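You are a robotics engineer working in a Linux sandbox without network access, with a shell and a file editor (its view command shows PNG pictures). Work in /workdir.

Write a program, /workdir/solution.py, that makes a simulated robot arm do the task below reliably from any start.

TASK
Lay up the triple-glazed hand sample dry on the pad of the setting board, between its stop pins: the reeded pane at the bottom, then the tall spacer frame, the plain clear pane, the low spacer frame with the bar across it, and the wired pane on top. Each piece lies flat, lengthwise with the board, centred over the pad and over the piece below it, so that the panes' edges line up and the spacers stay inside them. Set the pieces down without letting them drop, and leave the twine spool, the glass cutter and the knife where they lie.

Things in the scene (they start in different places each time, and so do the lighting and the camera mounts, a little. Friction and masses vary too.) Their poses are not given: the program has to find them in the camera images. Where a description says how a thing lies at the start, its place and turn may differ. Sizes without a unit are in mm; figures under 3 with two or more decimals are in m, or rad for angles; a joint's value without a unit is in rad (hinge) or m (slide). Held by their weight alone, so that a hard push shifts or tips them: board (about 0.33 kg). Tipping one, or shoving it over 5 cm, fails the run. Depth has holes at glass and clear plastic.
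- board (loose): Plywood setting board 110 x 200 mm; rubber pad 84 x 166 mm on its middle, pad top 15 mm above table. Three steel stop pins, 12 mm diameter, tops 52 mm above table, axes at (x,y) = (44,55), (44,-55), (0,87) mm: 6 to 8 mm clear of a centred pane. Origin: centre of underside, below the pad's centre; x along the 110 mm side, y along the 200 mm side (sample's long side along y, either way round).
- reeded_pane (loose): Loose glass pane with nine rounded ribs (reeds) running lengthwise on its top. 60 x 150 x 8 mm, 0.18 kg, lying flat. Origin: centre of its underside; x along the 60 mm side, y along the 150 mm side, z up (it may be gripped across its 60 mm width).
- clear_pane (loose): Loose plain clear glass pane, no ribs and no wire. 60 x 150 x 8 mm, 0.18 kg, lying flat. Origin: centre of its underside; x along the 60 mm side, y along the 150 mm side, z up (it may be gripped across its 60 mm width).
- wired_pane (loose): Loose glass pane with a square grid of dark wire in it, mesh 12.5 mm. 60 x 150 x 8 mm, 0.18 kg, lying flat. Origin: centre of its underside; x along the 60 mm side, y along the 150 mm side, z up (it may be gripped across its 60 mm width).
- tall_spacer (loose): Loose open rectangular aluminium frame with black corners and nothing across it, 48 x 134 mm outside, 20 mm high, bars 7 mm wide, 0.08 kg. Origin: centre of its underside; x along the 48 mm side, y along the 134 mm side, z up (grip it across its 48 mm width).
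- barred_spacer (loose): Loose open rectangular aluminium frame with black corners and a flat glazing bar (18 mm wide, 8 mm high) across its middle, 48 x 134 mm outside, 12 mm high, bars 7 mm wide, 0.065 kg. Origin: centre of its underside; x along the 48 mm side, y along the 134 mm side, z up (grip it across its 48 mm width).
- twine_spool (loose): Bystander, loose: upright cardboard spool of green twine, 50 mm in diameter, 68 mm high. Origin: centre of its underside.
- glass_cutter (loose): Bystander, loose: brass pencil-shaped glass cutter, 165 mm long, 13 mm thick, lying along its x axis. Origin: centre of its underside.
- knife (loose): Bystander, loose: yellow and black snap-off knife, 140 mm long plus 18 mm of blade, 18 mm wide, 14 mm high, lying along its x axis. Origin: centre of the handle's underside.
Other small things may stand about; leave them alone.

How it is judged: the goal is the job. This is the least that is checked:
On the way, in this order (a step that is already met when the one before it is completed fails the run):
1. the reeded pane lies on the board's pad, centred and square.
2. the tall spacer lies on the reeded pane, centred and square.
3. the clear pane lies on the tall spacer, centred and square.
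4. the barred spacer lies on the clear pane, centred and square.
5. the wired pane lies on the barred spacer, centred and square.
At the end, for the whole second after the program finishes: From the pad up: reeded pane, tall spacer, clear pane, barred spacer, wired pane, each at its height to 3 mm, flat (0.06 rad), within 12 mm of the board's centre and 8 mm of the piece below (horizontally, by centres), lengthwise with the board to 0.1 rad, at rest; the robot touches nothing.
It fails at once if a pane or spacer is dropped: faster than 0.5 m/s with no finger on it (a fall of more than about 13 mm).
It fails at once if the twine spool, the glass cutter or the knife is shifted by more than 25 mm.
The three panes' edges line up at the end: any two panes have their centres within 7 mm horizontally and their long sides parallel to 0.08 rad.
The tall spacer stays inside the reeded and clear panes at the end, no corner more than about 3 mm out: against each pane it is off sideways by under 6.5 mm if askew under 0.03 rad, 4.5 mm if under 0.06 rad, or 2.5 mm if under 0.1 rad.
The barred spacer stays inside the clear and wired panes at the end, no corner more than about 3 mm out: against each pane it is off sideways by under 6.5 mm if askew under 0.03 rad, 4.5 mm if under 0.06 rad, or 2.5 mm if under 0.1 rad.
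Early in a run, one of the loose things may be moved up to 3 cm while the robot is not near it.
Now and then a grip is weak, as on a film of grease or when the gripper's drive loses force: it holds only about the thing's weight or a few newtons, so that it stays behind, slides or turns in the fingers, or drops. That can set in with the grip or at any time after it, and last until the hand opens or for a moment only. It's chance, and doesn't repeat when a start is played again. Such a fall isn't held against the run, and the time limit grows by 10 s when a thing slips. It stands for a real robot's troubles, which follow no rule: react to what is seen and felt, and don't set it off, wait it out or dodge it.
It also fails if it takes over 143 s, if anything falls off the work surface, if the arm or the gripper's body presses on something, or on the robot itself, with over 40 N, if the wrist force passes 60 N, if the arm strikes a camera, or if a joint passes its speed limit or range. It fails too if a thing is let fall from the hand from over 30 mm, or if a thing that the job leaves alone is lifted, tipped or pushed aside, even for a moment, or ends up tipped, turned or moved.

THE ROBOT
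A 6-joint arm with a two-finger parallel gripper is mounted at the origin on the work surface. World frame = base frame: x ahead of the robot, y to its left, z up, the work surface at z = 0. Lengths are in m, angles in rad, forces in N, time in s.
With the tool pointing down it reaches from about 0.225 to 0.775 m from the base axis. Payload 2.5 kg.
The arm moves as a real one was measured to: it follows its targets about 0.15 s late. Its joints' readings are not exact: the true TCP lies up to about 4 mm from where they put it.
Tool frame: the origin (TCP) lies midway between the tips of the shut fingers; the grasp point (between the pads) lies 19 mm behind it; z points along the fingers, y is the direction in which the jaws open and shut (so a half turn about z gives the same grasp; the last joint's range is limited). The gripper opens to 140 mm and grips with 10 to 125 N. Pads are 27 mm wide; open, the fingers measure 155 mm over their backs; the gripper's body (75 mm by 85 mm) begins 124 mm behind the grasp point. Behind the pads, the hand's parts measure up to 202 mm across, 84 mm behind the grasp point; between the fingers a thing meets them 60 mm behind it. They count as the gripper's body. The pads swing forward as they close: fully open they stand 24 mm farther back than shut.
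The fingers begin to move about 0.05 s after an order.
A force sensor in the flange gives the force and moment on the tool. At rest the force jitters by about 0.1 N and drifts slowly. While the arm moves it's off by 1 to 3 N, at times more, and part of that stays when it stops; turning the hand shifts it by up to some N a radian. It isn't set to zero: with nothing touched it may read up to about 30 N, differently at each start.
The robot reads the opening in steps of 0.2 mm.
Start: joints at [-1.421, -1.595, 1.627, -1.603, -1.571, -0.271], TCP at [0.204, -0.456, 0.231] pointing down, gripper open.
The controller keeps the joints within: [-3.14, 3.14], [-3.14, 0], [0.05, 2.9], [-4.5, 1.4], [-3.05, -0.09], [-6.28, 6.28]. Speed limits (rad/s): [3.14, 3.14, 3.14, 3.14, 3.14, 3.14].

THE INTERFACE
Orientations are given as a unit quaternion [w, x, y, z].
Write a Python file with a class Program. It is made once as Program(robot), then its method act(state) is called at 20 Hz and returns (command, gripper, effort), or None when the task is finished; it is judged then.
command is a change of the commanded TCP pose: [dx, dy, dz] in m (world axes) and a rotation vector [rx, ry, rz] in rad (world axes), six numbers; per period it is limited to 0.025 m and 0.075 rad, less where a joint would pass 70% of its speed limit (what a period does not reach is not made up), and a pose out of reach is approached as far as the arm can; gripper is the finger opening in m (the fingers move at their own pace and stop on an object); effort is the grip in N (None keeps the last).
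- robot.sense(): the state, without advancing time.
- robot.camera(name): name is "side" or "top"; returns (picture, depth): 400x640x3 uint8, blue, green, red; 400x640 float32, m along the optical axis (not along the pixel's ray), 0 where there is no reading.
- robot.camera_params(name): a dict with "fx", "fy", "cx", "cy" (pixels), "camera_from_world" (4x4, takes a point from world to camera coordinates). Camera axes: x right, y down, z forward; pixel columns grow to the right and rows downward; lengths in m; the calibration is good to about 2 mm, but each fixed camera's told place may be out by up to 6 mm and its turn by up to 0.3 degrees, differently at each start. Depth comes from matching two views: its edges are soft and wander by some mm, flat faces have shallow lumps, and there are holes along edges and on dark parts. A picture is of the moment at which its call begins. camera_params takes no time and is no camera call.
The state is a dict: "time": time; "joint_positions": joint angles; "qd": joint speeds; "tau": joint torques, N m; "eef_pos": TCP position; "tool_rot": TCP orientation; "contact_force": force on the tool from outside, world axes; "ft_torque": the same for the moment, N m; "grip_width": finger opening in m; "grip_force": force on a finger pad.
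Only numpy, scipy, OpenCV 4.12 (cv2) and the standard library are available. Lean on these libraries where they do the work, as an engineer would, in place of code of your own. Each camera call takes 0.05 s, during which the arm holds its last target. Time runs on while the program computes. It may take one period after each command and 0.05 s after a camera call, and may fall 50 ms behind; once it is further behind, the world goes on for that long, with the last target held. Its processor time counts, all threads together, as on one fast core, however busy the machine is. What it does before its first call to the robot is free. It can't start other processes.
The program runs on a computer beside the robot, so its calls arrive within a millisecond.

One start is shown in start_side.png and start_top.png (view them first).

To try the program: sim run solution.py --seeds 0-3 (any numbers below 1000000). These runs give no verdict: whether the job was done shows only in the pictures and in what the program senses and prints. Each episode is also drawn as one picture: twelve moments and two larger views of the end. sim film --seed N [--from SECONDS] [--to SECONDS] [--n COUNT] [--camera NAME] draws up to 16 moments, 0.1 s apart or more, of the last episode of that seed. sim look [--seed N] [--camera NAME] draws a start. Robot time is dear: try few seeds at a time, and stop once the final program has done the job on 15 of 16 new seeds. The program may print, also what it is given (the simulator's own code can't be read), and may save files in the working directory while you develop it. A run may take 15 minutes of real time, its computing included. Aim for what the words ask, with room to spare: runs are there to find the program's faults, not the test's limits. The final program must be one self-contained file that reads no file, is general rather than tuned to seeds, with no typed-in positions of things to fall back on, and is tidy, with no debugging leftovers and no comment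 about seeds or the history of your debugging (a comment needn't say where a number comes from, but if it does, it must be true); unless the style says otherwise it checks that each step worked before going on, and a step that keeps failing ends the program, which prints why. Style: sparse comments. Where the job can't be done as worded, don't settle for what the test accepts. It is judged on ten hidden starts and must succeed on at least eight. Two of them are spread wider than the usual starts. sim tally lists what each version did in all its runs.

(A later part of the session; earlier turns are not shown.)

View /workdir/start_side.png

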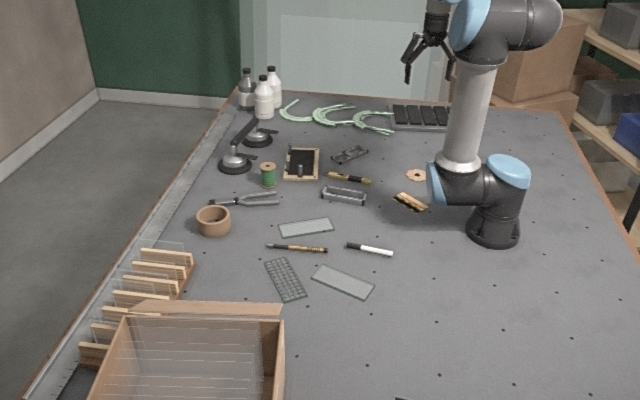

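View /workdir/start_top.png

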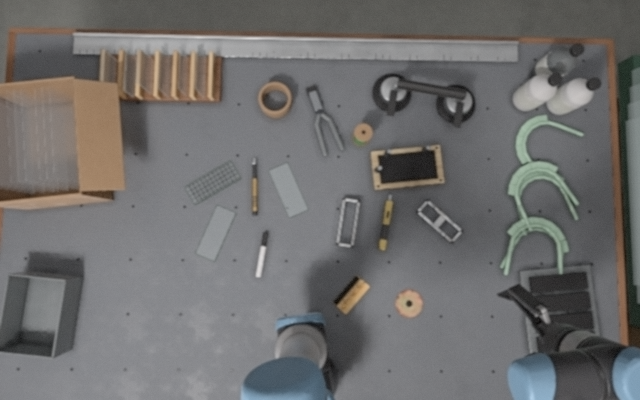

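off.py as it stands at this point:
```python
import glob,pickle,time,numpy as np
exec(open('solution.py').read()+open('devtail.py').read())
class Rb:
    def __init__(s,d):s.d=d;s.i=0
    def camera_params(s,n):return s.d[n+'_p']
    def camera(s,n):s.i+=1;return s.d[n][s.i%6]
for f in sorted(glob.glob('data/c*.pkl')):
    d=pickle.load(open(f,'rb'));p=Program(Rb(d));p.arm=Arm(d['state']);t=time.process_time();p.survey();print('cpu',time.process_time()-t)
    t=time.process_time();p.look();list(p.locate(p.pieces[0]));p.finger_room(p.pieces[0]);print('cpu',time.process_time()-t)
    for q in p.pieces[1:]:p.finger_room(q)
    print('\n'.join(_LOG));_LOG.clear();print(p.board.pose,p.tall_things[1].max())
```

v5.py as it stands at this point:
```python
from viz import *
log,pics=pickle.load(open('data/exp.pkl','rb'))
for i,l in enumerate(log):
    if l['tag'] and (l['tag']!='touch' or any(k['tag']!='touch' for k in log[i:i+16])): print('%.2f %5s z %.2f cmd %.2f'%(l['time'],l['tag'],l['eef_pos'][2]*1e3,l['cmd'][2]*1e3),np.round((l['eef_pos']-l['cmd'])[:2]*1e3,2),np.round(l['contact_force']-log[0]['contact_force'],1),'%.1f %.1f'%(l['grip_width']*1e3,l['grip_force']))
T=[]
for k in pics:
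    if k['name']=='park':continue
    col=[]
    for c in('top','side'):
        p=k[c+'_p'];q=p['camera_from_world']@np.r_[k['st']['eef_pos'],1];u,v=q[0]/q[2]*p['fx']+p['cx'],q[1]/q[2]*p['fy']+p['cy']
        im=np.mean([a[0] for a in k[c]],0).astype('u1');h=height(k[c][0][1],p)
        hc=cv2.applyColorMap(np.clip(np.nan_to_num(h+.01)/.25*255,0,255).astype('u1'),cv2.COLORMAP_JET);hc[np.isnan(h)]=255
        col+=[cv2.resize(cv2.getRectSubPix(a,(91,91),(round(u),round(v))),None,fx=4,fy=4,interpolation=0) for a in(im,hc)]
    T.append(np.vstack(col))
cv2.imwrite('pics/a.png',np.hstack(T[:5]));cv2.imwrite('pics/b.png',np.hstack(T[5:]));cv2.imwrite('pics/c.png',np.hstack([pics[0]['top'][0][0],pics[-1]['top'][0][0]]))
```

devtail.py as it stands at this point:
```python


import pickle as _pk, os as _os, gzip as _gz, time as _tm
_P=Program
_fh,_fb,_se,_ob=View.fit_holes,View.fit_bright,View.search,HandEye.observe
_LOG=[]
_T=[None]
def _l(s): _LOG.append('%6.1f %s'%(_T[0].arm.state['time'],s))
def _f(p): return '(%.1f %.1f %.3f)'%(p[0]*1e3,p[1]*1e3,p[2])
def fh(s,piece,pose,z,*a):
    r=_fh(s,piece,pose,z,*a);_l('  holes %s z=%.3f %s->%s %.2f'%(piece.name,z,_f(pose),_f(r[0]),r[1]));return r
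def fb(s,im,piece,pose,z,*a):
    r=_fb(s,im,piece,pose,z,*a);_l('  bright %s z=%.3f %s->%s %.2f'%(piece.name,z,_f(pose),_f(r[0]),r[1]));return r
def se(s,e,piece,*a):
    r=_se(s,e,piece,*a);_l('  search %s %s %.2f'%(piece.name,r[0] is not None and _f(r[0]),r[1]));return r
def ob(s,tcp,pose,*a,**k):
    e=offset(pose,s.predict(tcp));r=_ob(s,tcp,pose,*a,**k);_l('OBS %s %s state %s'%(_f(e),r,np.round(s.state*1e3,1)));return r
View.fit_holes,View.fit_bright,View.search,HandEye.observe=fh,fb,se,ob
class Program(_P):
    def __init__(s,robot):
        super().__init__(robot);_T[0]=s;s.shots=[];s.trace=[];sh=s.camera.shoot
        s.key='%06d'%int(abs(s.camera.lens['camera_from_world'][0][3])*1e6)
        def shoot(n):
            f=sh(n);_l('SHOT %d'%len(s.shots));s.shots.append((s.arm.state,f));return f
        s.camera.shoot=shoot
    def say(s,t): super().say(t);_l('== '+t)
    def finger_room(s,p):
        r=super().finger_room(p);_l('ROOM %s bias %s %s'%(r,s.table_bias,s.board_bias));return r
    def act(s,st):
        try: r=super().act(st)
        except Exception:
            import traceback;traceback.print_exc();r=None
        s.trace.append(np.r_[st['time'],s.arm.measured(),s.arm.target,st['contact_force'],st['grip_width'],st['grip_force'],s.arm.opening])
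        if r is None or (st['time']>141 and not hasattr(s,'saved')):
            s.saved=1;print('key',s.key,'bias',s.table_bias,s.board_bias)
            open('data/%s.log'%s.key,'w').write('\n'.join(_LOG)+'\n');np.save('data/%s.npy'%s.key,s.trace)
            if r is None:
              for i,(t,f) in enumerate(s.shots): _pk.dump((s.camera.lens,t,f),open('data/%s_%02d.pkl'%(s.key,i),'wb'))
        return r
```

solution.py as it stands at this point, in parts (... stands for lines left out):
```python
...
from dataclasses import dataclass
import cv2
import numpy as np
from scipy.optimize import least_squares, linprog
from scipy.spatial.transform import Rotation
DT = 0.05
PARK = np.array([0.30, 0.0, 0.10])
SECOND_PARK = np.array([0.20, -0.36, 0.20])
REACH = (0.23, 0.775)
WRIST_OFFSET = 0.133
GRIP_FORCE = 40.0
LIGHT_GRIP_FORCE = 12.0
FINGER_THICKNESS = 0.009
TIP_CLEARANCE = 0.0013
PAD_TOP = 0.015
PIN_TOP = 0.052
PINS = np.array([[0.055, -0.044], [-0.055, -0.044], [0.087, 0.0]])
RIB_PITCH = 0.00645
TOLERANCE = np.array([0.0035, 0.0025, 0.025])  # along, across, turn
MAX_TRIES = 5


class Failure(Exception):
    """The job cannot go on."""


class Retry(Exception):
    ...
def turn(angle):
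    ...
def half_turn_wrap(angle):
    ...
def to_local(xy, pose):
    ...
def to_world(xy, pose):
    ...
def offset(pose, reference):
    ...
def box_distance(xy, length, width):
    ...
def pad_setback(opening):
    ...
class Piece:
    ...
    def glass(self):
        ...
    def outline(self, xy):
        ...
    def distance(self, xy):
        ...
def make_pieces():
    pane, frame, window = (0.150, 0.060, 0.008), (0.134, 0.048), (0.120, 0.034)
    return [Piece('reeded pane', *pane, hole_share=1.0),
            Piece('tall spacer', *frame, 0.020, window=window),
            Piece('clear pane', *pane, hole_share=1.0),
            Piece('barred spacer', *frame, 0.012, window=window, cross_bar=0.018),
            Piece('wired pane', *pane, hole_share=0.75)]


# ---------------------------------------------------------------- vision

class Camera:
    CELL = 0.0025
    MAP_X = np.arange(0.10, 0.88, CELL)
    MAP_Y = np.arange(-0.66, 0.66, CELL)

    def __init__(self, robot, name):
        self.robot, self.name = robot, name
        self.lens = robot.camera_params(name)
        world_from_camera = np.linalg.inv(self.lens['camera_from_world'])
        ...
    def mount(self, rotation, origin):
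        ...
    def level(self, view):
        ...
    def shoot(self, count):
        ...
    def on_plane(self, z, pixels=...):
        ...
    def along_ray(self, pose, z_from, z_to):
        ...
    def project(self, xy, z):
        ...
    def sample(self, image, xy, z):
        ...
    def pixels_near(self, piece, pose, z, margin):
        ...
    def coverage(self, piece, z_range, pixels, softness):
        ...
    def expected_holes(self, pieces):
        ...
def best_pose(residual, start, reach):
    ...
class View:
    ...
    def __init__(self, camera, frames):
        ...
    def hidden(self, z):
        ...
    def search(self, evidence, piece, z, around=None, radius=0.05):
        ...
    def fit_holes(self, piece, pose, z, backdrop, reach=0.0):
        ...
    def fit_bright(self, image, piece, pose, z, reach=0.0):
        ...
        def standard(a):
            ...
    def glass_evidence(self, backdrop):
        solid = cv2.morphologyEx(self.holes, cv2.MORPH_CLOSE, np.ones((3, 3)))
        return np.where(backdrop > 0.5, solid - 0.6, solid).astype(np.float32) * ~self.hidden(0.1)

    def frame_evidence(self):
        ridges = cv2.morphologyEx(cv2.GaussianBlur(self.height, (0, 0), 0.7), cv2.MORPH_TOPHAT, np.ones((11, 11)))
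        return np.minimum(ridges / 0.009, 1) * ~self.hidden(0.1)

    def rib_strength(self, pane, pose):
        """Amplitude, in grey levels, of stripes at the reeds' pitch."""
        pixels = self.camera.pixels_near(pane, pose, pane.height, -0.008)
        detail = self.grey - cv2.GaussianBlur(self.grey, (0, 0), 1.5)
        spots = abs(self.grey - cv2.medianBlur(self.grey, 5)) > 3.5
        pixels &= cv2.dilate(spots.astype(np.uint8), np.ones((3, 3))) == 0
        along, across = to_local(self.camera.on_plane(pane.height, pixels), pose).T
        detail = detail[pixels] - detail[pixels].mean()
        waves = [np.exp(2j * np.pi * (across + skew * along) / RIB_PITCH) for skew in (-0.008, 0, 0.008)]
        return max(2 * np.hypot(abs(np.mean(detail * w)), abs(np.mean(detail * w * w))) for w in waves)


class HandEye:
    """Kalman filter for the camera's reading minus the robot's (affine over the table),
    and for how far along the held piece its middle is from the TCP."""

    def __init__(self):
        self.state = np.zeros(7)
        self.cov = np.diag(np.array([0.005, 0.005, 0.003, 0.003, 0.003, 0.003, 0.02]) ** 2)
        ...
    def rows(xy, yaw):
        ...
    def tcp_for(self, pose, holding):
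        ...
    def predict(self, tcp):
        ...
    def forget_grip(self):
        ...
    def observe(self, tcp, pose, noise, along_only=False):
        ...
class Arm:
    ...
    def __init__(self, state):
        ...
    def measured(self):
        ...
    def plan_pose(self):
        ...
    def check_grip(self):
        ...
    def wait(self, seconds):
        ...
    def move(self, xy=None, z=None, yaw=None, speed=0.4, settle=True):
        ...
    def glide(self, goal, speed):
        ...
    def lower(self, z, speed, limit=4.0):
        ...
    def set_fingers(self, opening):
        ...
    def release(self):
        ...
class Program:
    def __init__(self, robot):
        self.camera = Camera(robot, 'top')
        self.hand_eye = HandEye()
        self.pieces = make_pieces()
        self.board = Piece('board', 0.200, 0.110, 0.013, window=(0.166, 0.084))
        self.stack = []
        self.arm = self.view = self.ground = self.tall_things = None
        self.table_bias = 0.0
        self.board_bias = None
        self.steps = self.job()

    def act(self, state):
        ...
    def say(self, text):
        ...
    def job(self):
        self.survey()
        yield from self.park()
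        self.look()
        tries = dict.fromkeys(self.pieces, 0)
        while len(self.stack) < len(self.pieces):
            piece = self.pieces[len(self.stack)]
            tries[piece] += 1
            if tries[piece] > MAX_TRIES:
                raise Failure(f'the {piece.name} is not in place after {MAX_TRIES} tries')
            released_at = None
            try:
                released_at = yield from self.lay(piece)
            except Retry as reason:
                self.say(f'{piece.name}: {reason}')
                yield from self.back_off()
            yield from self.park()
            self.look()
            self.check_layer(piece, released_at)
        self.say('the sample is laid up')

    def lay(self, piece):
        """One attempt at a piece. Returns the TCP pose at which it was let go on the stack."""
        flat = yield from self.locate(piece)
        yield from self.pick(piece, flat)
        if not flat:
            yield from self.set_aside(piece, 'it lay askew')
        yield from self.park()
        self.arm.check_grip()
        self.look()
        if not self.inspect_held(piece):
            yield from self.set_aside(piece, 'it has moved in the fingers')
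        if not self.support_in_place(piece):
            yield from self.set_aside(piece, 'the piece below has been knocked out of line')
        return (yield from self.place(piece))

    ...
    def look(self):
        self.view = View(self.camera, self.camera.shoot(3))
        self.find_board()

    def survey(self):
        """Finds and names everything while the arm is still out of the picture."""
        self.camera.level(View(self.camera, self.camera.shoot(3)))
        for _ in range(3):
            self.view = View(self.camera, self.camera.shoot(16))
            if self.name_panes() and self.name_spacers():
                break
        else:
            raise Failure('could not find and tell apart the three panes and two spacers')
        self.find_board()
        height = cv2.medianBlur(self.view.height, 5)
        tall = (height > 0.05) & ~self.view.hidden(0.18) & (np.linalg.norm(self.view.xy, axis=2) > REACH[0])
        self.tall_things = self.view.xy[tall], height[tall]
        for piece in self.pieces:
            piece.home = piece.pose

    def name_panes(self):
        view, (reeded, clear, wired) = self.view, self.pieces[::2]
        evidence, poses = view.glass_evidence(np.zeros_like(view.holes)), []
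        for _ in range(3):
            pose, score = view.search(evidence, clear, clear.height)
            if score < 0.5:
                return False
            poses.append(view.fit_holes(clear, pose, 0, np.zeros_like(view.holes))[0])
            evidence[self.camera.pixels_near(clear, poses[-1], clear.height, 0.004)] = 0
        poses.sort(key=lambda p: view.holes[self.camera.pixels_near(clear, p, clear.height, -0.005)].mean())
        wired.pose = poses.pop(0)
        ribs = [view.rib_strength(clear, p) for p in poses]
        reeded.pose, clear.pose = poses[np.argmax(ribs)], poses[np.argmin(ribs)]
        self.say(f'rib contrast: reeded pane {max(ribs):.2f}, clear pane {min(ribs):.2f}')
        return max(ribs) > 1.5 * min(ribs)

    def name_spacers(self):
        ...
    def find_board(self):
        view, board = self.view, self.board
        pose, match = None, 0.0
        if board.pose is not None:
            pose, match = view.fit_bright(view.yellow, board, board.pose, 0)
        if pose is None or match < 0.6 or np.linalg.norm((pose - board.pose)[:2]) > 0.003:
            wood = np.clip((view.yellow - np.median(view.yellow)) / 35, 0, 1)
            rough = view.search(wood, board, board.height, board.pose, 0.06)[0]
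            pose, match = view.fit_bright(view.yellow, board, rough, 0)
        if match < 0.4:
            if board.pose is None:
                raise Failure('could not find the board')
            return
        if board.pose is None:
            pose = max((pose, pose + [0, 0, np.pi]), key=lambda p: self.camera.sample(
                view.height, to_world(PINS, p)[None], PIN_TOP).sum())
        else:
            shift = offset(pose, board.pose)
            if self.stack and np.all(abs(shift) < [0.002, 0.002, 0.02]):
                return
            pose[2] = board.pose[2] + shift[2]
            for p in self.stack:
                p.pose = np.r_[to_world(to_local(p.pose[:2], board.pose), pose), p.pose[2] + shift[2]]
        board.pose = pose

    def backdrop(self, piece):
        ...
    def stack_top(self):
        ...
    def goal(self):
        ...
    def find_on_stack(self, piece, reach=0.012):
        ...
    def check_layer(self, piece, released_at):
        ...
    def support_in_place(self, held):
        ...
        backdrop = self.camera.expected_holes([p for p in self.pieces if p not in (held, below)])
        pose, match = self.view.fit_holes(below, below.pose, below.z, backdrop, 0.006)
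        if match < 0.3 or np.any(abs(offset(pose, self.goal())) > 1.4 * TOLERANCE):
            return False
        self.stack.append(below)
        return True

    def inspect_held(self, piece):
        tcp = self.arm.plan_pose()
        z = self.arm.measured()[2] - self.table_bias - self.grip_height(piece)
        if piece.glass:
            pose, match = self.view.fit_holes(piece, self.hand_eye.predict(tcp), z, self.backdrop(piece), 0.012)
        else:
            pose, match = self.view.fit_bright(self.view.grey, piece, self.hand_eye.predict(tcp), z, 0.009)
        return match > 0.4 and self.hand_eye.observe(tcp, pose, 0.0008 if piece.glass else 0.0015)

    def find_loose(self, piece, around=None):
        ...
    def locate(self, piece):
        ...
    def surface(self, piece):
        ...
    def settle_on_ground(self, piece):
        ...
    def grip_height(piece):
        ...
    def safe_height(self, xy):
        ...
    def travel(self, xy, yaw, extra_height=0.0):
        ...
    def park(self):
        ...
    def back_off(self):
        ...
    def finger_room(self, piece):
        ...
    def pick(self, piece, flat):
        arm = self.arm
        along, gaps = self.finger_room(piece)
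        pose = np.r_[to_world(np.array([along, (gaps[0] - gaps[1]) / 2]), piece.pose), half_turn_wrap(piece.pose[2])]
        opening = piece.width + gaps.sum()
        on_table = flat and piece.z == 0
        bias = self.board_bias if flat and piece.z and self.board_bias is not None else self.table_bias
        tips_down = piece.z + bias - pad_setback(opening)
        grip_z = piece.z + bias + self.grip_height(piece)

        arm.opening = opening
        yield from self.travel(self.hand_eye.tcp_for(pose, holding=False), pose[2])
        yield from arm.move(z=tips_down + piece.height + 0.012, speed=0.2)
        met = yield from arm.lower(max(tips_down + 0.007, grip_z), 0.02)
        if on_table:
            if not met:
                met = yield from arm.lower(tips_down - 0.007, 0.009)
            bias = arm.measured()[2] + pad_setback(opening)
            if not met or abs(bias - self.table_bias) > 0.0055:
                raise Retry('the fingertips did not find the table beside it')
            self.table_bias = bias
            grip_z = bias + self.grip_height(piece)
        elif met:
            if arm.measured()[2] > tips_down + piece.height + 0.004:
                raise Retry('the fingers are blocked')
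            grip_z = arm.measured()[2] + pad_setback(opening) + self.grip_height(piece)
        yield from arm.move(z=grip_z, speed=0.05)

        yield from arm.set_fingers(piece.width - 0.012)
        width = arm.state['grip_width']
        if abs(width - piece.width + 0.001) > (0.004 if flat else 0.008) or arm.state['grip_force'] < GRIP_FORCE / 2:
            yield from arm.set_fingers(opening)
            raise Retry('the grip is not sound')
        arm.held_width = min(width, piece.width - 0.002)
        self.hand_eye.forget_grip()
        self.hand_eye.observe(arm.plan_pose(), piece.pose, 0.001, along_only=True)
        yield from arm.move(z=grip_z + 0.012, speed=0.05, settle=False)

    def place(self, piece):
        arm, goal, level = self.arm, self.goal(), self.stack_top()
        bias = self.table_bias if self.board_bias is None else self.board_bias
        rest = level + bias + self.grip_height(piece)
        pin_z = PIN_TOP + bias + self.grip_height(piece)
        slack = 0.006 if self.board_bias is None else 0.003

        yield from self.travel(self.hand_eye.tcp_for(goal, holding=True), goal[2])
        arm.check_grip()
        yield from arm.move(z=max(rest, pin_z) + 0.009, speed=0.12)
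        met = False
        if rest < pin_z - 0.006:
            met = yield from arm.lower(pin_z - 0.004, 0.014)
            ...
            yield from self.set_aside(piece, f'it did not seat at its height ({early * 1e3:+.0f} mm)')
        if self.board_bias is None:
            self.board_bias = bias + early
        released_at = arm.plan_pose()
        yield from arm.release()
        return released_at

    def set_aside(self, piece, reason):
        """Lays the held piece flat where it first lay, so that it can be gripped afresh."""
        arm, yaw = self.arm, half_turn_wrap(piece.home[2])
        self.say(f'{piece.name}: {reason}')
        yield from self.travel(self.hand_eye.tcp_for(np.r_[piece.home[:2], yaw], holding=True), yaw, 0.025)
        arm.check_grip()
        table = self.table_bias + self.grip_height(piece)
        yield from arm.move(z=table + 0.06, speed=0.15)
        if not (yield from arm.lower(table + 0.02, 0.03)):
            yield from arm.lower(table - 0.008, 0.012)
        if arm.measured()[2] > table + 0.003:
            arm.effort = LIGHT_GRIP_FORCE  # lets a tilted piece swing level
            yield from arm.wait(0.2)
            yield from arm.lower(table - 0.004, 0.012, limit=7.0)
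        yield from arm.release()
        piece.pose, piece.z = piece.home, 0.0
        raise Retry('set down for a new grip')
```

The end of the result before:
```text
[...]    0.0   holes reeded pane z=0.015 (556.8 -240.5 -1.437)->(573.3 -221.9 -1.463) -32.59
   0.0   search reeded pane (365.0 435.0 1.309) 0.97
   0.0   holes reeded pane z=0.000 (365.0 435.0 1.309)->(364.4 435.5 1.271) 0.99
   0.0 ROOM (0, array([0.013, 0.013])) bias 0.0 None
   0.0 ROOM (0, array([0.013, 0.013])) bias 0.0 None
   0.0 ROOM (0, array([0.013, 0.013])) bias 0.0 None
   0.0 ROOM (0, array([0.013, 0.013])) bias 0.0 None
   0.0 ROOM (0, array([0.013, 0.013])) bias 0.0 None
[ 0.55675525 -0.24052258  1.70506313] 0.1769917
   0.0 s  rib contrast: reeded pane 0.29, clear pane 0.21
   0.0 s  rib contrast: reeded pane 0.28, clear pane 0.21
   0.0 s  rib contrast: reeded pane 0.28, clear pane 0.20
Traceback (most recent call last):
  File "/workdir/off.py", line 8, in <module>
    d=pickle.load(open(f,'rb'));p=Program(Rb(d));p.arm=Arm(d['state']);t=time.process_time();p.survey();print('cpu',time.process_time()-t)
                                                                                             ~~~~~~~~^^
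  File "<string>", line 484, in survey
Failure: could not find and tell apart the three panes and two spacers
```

```bash
cd /workdir; cat > rib.py <<'E'
import glob,pickle,numpy as np
exec(open('solution.py').read())
class Rb:
    def __init__(s,d):s.d=d;s.i=0
    def camera_params(s,n):return s.d[n+'_p']
rows=[]
pane=make_pieces()[0]
for f in sorted(glob.glob('data/c*.pkl')):
    d=pickle.load(open(f,'rb'));cam=Camera(Rb(d),'top');cam.level(View(cam,d['top']));v=View(cam,d['top'])
    sc=Camera(Rb(d),'side');sc.level(View(sc,d['side']));sv=View(sc,d['side'])
    Z=np.zeros_like(v.holes);e=v.glass_evidence(Z);row=[]
    for _ in range(3):
        p=v.fit_holes(pane,v.search(e,pane,.008)[0],0,Z)[0];e[cam.pixels_near(pane,p,.008,.004)]=0
        if v.holes[cam.pixels_near(pane,p,.008,-.005)].mean()<.9:continue
        ps,m=sv.fit_holes(pane,p,0,Z,.015);print(np.round(p,3),np.round((ps-p)*1e3,1),round(m,2))
        for V,C,q in((v,cam,p),(sv,sc,ps)):
            px=C.pixels_near(pane,q,.008,0)&(V.holes>0);l,s=to_local(C.on_plane(.008,px),q).T;g=V.grey[px];k=abs(l)<.062
            l,s,g=l[k],s[k],g[k];c=abs(s)<.018
            g=g-np.polyval(np.polyfit(l[c],g[c],3),l)
            im=np.full((240,370,3),255,'u1')
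            for a,b in zip(s,g):cv2.circle(im,(int(185+a*6000),int(120-b*20)),1,(0,0,0),-1)
            cv2.rectangle(im,(0,0),(369,239),(0,0,255));row.append(im)
    rows.append(np.hstack(row))
cv2.imwrite('pics/a.png',np.vstack(rows))
E
python3 rib.py
```

View /workdir/pics/a.png

```text
[0.451 0.109 0.525] [ 1.6  2.3 -4.7] 0.98
[0.364 0.436 1.271] [ 3.1 -0.3 -0.5] 0.99
[0.511 0.371 0.594] [1.9 3.  4.3] 0.93
[0.577 0.125 0.3  ] [2.1 3.5 2.8] 0.99
[ 0.583  0.38  -0.61 ] [-3.4  6.1 -1.8] 0.69
[ 0.467 -0.052 -0.868] [-3.9  6.4 -0.2] 0.99
[ 0.492  0.36  -0.173] [-6.2 -4.6  4.3] 0.99
[ 0.648 -0.274 -0.201] [-3.9 -5.5  5. ] 0.98
```

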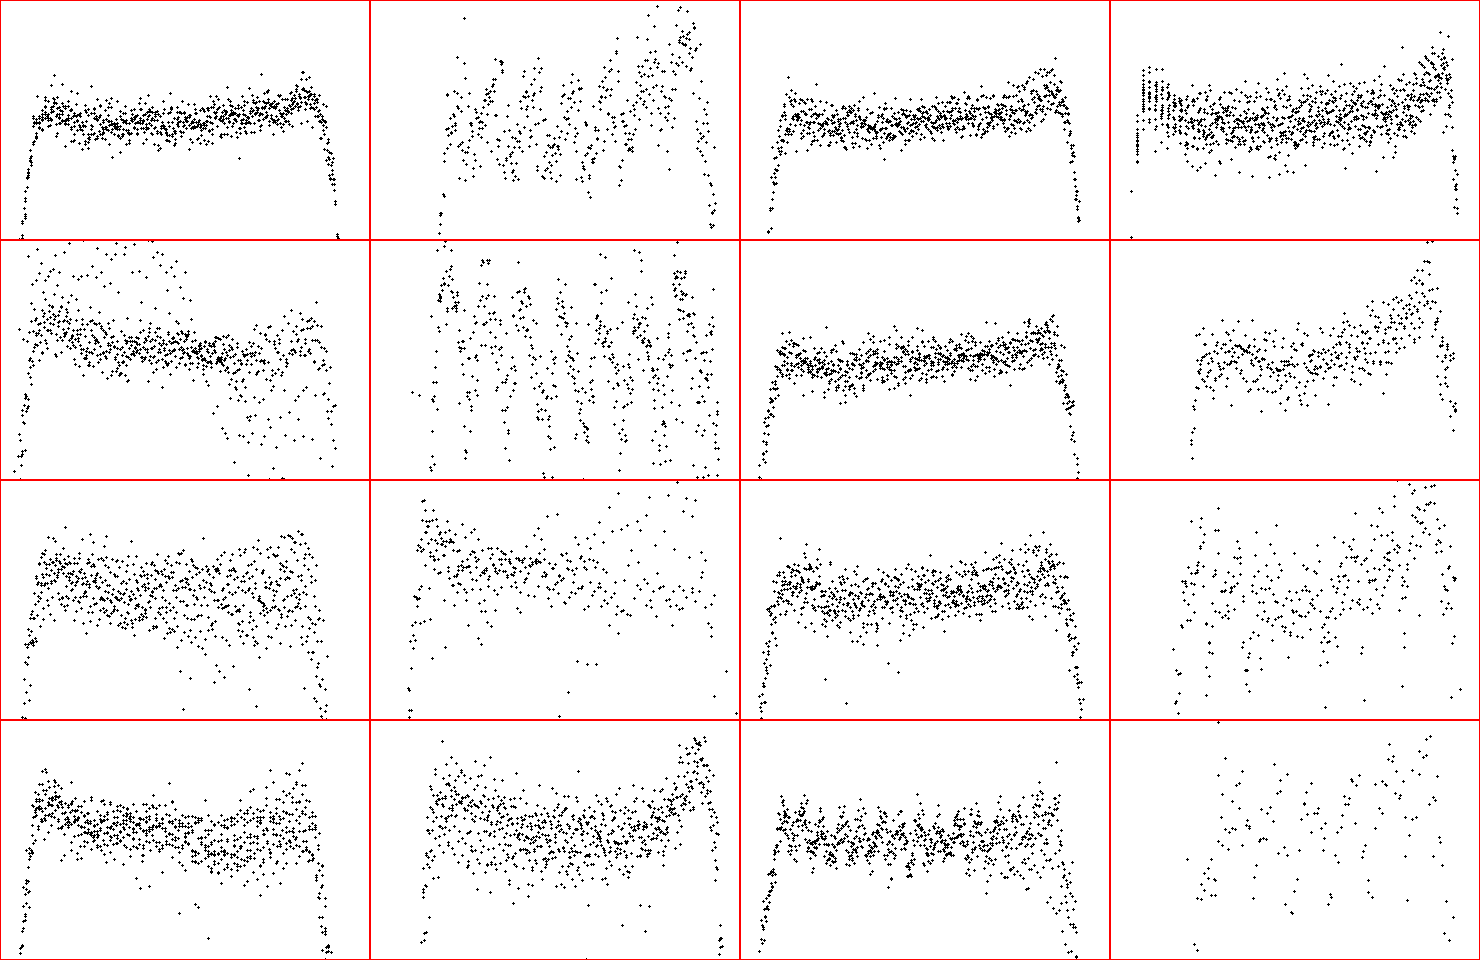

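```bash
cd /workdir; python3 - <<'E'
s=open('solution.py').read()
a=s.index("    def rib_strength");b=s.index("class HandEye")
s=s[:a]+'''    def rib_contrast(self, pane, pose, z):
        """Amplitude in grey levels of stripes at the reeds' pitch, less what noise could account for."""
        top = z + pane.height
        pose, match = self.fit_holes(pane, pose, z, np.zeros_like(self.holes), 0.012)
        glass = cv2.erode(self.holes, np.ones((3, 3))) > 0
        pixels = self.camera.pixels_near(pane, pose, top, -0.011) & glass
        if match < 0.5 or pixels.sum() < 60:
            return None
        along, across = to_local(self.camera.on_plane(top, pixels), pose).T
        u, v, grey = along / pane.length, across / pane.width, self.grey[pixels]
        shading = np.array([u ** i * v ** j for i in range(5) for j in range(3)]).T
        best = 0.0
        for skew in (-0.012, -0.006, 0, 0.006, 0.012):
            phase = 2 * np.pi * (across + skew * along) / RIB_PITCH
            terms, keep = np.c_[np.cos(phase), np.sin(phase), shading], np.ones(len(grey), bool)
            for _ in range(4):
                fit = np.linalg.lstsq(terms[keep], grey[keep], rcond=None)[0]
                miss = abs(terms @ fit - grey)
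                noise = 1.5 * np.median(miss)
                keep = miss < 3 * noise
            best = max(best, np.hypot(*fit[:2]) - 2.5 * noise * np.sqrt(2 / keep.sum()))
        return best


'''+s[b:]
s=s.replace('''        ribs = [view.rib_strength(clear, p) for p in poses]
        reeded.pose, clear.pose = poses[np.argmax(ribs)], poses[np.argmin(ribs)]
        self.say(f'rib contrast: reeded pane {max(ribs):.2f}, clear pane {min(ribs):.2f}')
        return max(ribs) > 1.5 * min(ribs)
''','''        # The reeds only show from the side, where a pane may be hidden.
        side = View(self.side_camera, self.side_camera.shoot(6))
        ribs = [side.rib_contrast(clear, p, 0) for p in poses]
        ribs = [RIB_CONTRAST / 2 if r is None else r for r in ribs]
        reeded.pose, clear.pose = poses if ribs[0] > ribs[1] else poses[::-1]
        self.reeds_seen = max(ribs) > RIB_CONTRAST + min(ribs)
        return True

    def reeds_in_hand(self, piece):
        """Makes sure that the held pane is the reeded one; if not, swaps the two panes' names."""
        side = View(self.side_camera, self.side_camera.shoot(8))
        ribs = side.rib_contrast(piece, self.hand_eye.predict(self.arm.plan_pose()), self.held_z(piece))
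        if ribs is not None and ribs > RIB_CONTRAST:
            self.reeds_seen = True
        return self.reeds_seen
''')
s=s.replace("RIB_PITCH = 0.00645\n","RIB_PITCH = 0.00645\nRIB_CONTRAST = 0.5\n")
s=s.replace("""        self.camera = Camera(robot, 'top')
""","""        cv2.setNumThreads(1)
        self.camera, self.side_camera = Camera(robot, 'top'), Camera(robot, 'side')
""")
s=s.replace("        self.board_bias = None\n","        self.board_bias = None\n        self.reeds_seen = False\n")
s=s.replace("""        self.camera.level(View(self.camera, self.camera.shoot(3)))
""","""        for camera in (self.camera, self.side_camera):
            camera.level(View(camera, camera.shoot(2)))
""").replace("self.camera.shoot(16)","self.camera.shoot(3)").replace("could not find and tell apart the","could not find the")
s=s.replace("""        z = self.arm.measured()[2] - self.table_bias - self.grip_height(piece)
""","""        z = self.held_z(piece)
""").replace("""    def inspect_held(""","""    def held_z(self, piece):
        return self.arm.measured()[2] - self.table_bias - self.grip_height(piece)

    def inspect_held(""")
s=s.replace("""        if not self.support_in_place(piece):
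""","""        if not self.reeds_seen and not self.reeds_in_hand(piece):
            yield from self.put_down(piece)
            clear = self.pieces[2]
            piece.pose, clear.pose = piece.home, clear.home = clear.pose, piece.pose
            self.ground = None
            raise Retry('this pane shows no reeds, taking the other')
        if not self.support_in_place(piece):
""")
s=s.replace('''"""Makes sure that the held pane is the reeded one; if not, swaps the two panes' names."""
        side = View(self.side_camera, self.side_camera.shoot(8))''','''side = View(self.side_camera, self.side_camera.shoot(8))''')
s=s.replace('''    def set_aside(self, piece, reason):
''','''    def set_aside(self, piece, reason):
        yield from self.put_down(piece)
        raise Retry(f'{reason}; set down for a new grip')

    def put_down(self, piece):
''').replace("""        self.say(f'{piece.name}: {reason}')
        yield from self.travel(self.hand""","        yield from self.travel(self.hand").replace("        raise Retry('set down for a new grip')\n","")
s=s.replace("""    CELL = 0.0025
    MAP_X = np.arange(0.10, 0.88, CELL)
    MAP_Y = np.arange(-0.66, 0.66, CELL)""","""    CELL = 0.003
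    MAP_X = np.arange(0.10, 0.86, CELL)
    MAP_Y = np.arange(-0.66, 0.66, CELL)""")
open('solution.py','w').write(s)
d=open('devtail.py').read()
d=d.replace("class Program(_P):","""_rc=View.rib_contrast
def rc(s,*a):
    r=_rc(s,*a);_l('RIB %s'%r);return r
View.rib_contrast=rc
class Program(_P):
    def inspect_held(s,p):
        r=super().inspect_held(p)
        if _HAND and p.glass and p.hole_share==1:
            k=s.reeds_seen;s.reeds_in_hand(p);s.reeds_seen=k
        return r""").replace("_T=[None]","_T=[None];_HAND=True")
d=d.replace(";sh=s.camera.shoot","").replace("""        def shoot(n):
            f=sh(n);_l('SHOT %d'%len(s.shots));s.shots.append((s.arm.state,f));return f
        s.camera.shoot=shoot""","""        for c in (s.camera,s.side_camera):
            def shoot(n,sh=c.shoot,c=c):
                f=sh(n);_l('SHOT %d %s'%(len(s.shots),c.name));s.shots.append((c.lens,s.arm.state,f));return f
            c.shoot=shoot""").replace("for i,(t,f) in enumerate(s.shots): _pk.dump((s.camera.lens,t,f)","for i,t in enumerate(s.shots): _pk.dump(t")
open('devtail.py','w').write(d)
E
python3 off.py | grep -v "search clear\|holes"; python3 -m cProfile -s tottime off.py | grep -A14 tottime; df -h . | tail -1
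```

```text
cpu 3.2559005990000003
cpu 0.7104001379999998
   0.0 SHOT 0 top
   0.0 SHOT 1 side
   0.0 SHOT 2 top
   0.0 SHOT 3 side
   0.0 RIB 1.149808270133061
   0.0 RIB 0.0
   0.0   search tall spacer (502.0 339.0 0.000) 0.79
   0.0   search tall spacer (337.0 -321.0 0.175) 0.64
   0.0   search board (556.0 -240.0 -1.396) 0.57
   0.0   bright board z=0.000 (556.0 -240.0 -1.396)->(556.6 -240.4 -1.436) 0.93
   0.0 SHOT 4 top
   0.0   bright board z=0.000 (556.6 -240.4 1.705)->(556.6 -240.4 1.705) 0.93
   0.0   search tall spacer (499.0 339.0 0.000) 0.76
   0.0   bright tall spacer z=0.000 (499.0 339.0 0.000)->(497.9 340.2 0.017) 0.60
   0.0   search barred spacer (340.0 -318.0 0.175) 0.68
   0.0   bright barred spacer z=0.000 (340.0 -318.0 0.175)->(337.2 -320.3 0.161) 0.81
   0.0   search wired pane (673.0 -60.0 0.960) 0.96
   0.0   search reeded pane (451.0 108.0 0.524) 0.97
   0.0 ROOM (0, array([0.013, 0.013])) bias 0.0 None
   0.0 ROOM (0, array([0.013, 0.013])) bias 0.0 None
   0.0 ROOM (0, array([0.013, 0.013])) bias 0.0 None
   0.0 ROOM (0, array([0.013, 0.013])) bias 0.0 None
   0.0 ROOM (0, array([0.013, 0.013])) bias 0.0 None
[ 0.5565897  -0.24041943  1.70491415] 0.17684126
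cpu 2.9906253649999996
cpu 0.8837864250000003
   0.0 SHOT 0 top
   0.0 SHOT 1 side
   0.0 SHOT 2 top
   0.0 SHOT 3 side
   0.0 RIB 2.6315548694477964
   0.0 RIB 0.028927962266420637
   0.0   search tall spacer (544.0 -393.0 0.349) 0.66
   0.0   search tall spacer (490.0 -75.0 0.000) 0.60
   0.0   search board (403.0 -231.0 1.396) 0.60
   0.0   bright board z=0.000 (403.0 -231.0 1.396)->(403.8 -232.0 1.378) 0.94
   0.0 SHOT 4 top
   0.0   bright board z=0.000 (403.8 -232.0 1.378)->(403.8 -232.0 1.378) 0.94
   0.0   search tall spacer (544.0 -390.0 0.349) 0.68
   0.0   bright tall spacer z=0.000 (544.0 -390.0 0.349)->(543.8 -390.3 0.317) 0.83
   0.0   search barred spacer (490.0 -75.0 0.000) 0.68
   0.0   bright barred spacer z=0.000 (490.0 -75.0 0.000)->(489.5 -75.3 0.027) 0.81
   0.0   search wired pane (550.0 264.0 0.698) 0.96
   0.0   search reeded pane (511.0 369.0 0.611) 0.97
   0.0 ROOM (0, array([0.013, 0.013])) bias 0.0 None
   0.0 ROOM (0, array([0.013, 0.003])) bias 0.0 None
   0.0 ROOM (0, array([0.013     , 0.01276913])) bias 0.0 None
   0.0 ROOM (0, array([0.013, 0.013])) bias 0.0 None
   0.0 ROOM (0, array([0.013, 0.013])) bias 0.0 None
[ 0.40378716 -0.2319592   1.37826386] 0.17660284
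cpu 2.688776002999999
cpu 0.7514492439999998
   0.0 SHOT 0 top
   0.0 SHOT 1 side
   0.0 SHOT 2 top
   0.0 SHOT 3 side
   0.0 RIB 0.0
   0.0 RIB 0.9480662792920351
   0.0   search tall spacer (421.0 -279.0 -0.873) 0.75
   0.0   search tall spacer (463.0 249.0 0.960) 0.65
   0.0   search board (583.0 93.0 1.484) 0.61
   0.0   bright board z=0.000 (583.0 93.0 1.484)->(583.7 94.1 1.454) 0.94
   0.0 SHOT 4 top
   0.0   bright board z=0.000 (583.7 94.1 1.454)->(583.7 94.1 1.454) 0.94
   0.0   search tall spacer (421.0 -276.0 -0.873) 0.76
   0.0   bright tall spacer z=0.000 (421.0 -276.0 -0.873)->(422.2 -276.9 -0.859) 0.74
   0.0   search barred spacer (463.0 249.0 0.960) 0.70
   0.0   bright barred spacer z=0.000 (463.0 249.0 0.960)->(464.4 250.1 0.954) 0.75
   0.0   search wired pane (610.0 -228.0 -0.524) 0.96
   0.0   search reeded pane (466.0 -51.0 -0.873) 0.97
   0.0 ROOM (0, array([0.013, 0.013])) bias 0.0 None
   0.0 ROOM (0, array([0.013, 0.013])) bias 0.0 None
   0.0 ROOM (0, array([0.013, 0.013])) bias 0.0 None
   0.0 ROOM (0, array([0.013, 0.013])) bias 0.0 None
   0.0 ROOM (0, array([0.013, 0.013])) bias 0.0 None
[0.58374315 0.09410949 1.45449431] 0.17673457
cpu 2.8272834740000015
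cpu 0.6164144610000015
   0.0 SHOT 0 top
   0.0 SHOT 1 side
   0.0 SHOT 2 top
   0.0 SHOT 3 side
   0.0 RIB 0.9204262743894461
   0.0 RIB 0.0
   0.0   search tall spacer (562.0 243.0 -0.262) 0.71
   0.0   search tall spacer (331.0 -384.0 0.698) 0.69
   0.0   search board (709.0 93.0 1.396) 0.58
   0.0   bright board z=0.000 (709.0 93.0 1.396)->(710.4 94.3 1.376) 0.93
   0.0 SHOT 4 top
   0.0   bright board z=0.000 (710.4 94.3 1.376)->(710.4 94.3 1.376) 0.93
   0.0   search tall spacer (562.0 240.0 -0.262) 0.73
   0.0   bright tall spacer z=0.000 (562.0 240.0 -0.262)->(558.7 241.0 -0.257) 0.74
   0.0   search barred spacer (331.0 -384.0 0.698) 0.75
   0.0   bright barred spacer z=0.000 (331.0 -384.0 0.698)->(330.0 -385.0 0.692) 0.86
   0.0   search wired pane (448.0 90.0 -0.262) 0.98
   0.0   search reeded pane (646.0 -273.0 -0.175) 0.98
   0.0 ROOM (0, array([0.00657276, 0.013     ])) bias 0.0 None
   0.0 ROOM (-0.024, array([0.013, 0.013])) bias 0.0 None
   0.0 ROOM (0, array([0.013, 0.013])) bias 0.0 None
   0.0 ROOM (0, array([0.013, 0.013])) bias 0.0 None
   0.0 ROOM (0, array([0.013, 0.013])) bias 0.0 None
[0.71036398 0.09426221 1.37552561] 0.1770032
   ncalls  tottime  percall  cumtime  percall filename:lineno(function)
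     1584    9.310    0.006    9.310    0.006 {filter2D}
       44    0.581    0.013   10.702    0.243 <string>:214(search)
      348    0.440    0.001    0.440    0.001 <string>:146(on_plane)
     2965    0.319    0.000    0.353    0.000 <string>:51(to_local)
       20    0.307    0.015    0.678    0.034 <string>:197(__init__)
    12655    0.305    0.000    0.305    0.000 {method 'reduce' of 'numpy.ufunc' objects}
      280    0.260    0.001    0.279    0.001 <string>:153(project)
       16    0.192    0.012    0.394    0.025 <string>:123(mount)
     6009    0.173    0.000    0.301    0.000 <string>:63(box_distance)
       24    0.142    0.006    0.437    0.018 <string>:681(surface)
    12732    0.135    0.000    0.135    0.000 {built-in method builtins.abs}
       60    0.115    0.002    0.116    0.002 _shape_base_impl.py:676(dstack)
     6105    0.113    0.000    0.113    0.000 {method 'astype' of 'numpy.ndarray' objects}
     2209    0.086    0.000    0.110    0.000 _index_tricks_impl.py:344(__getitem__)
/dev/vda        252G  1.8G   80G   3% /
```

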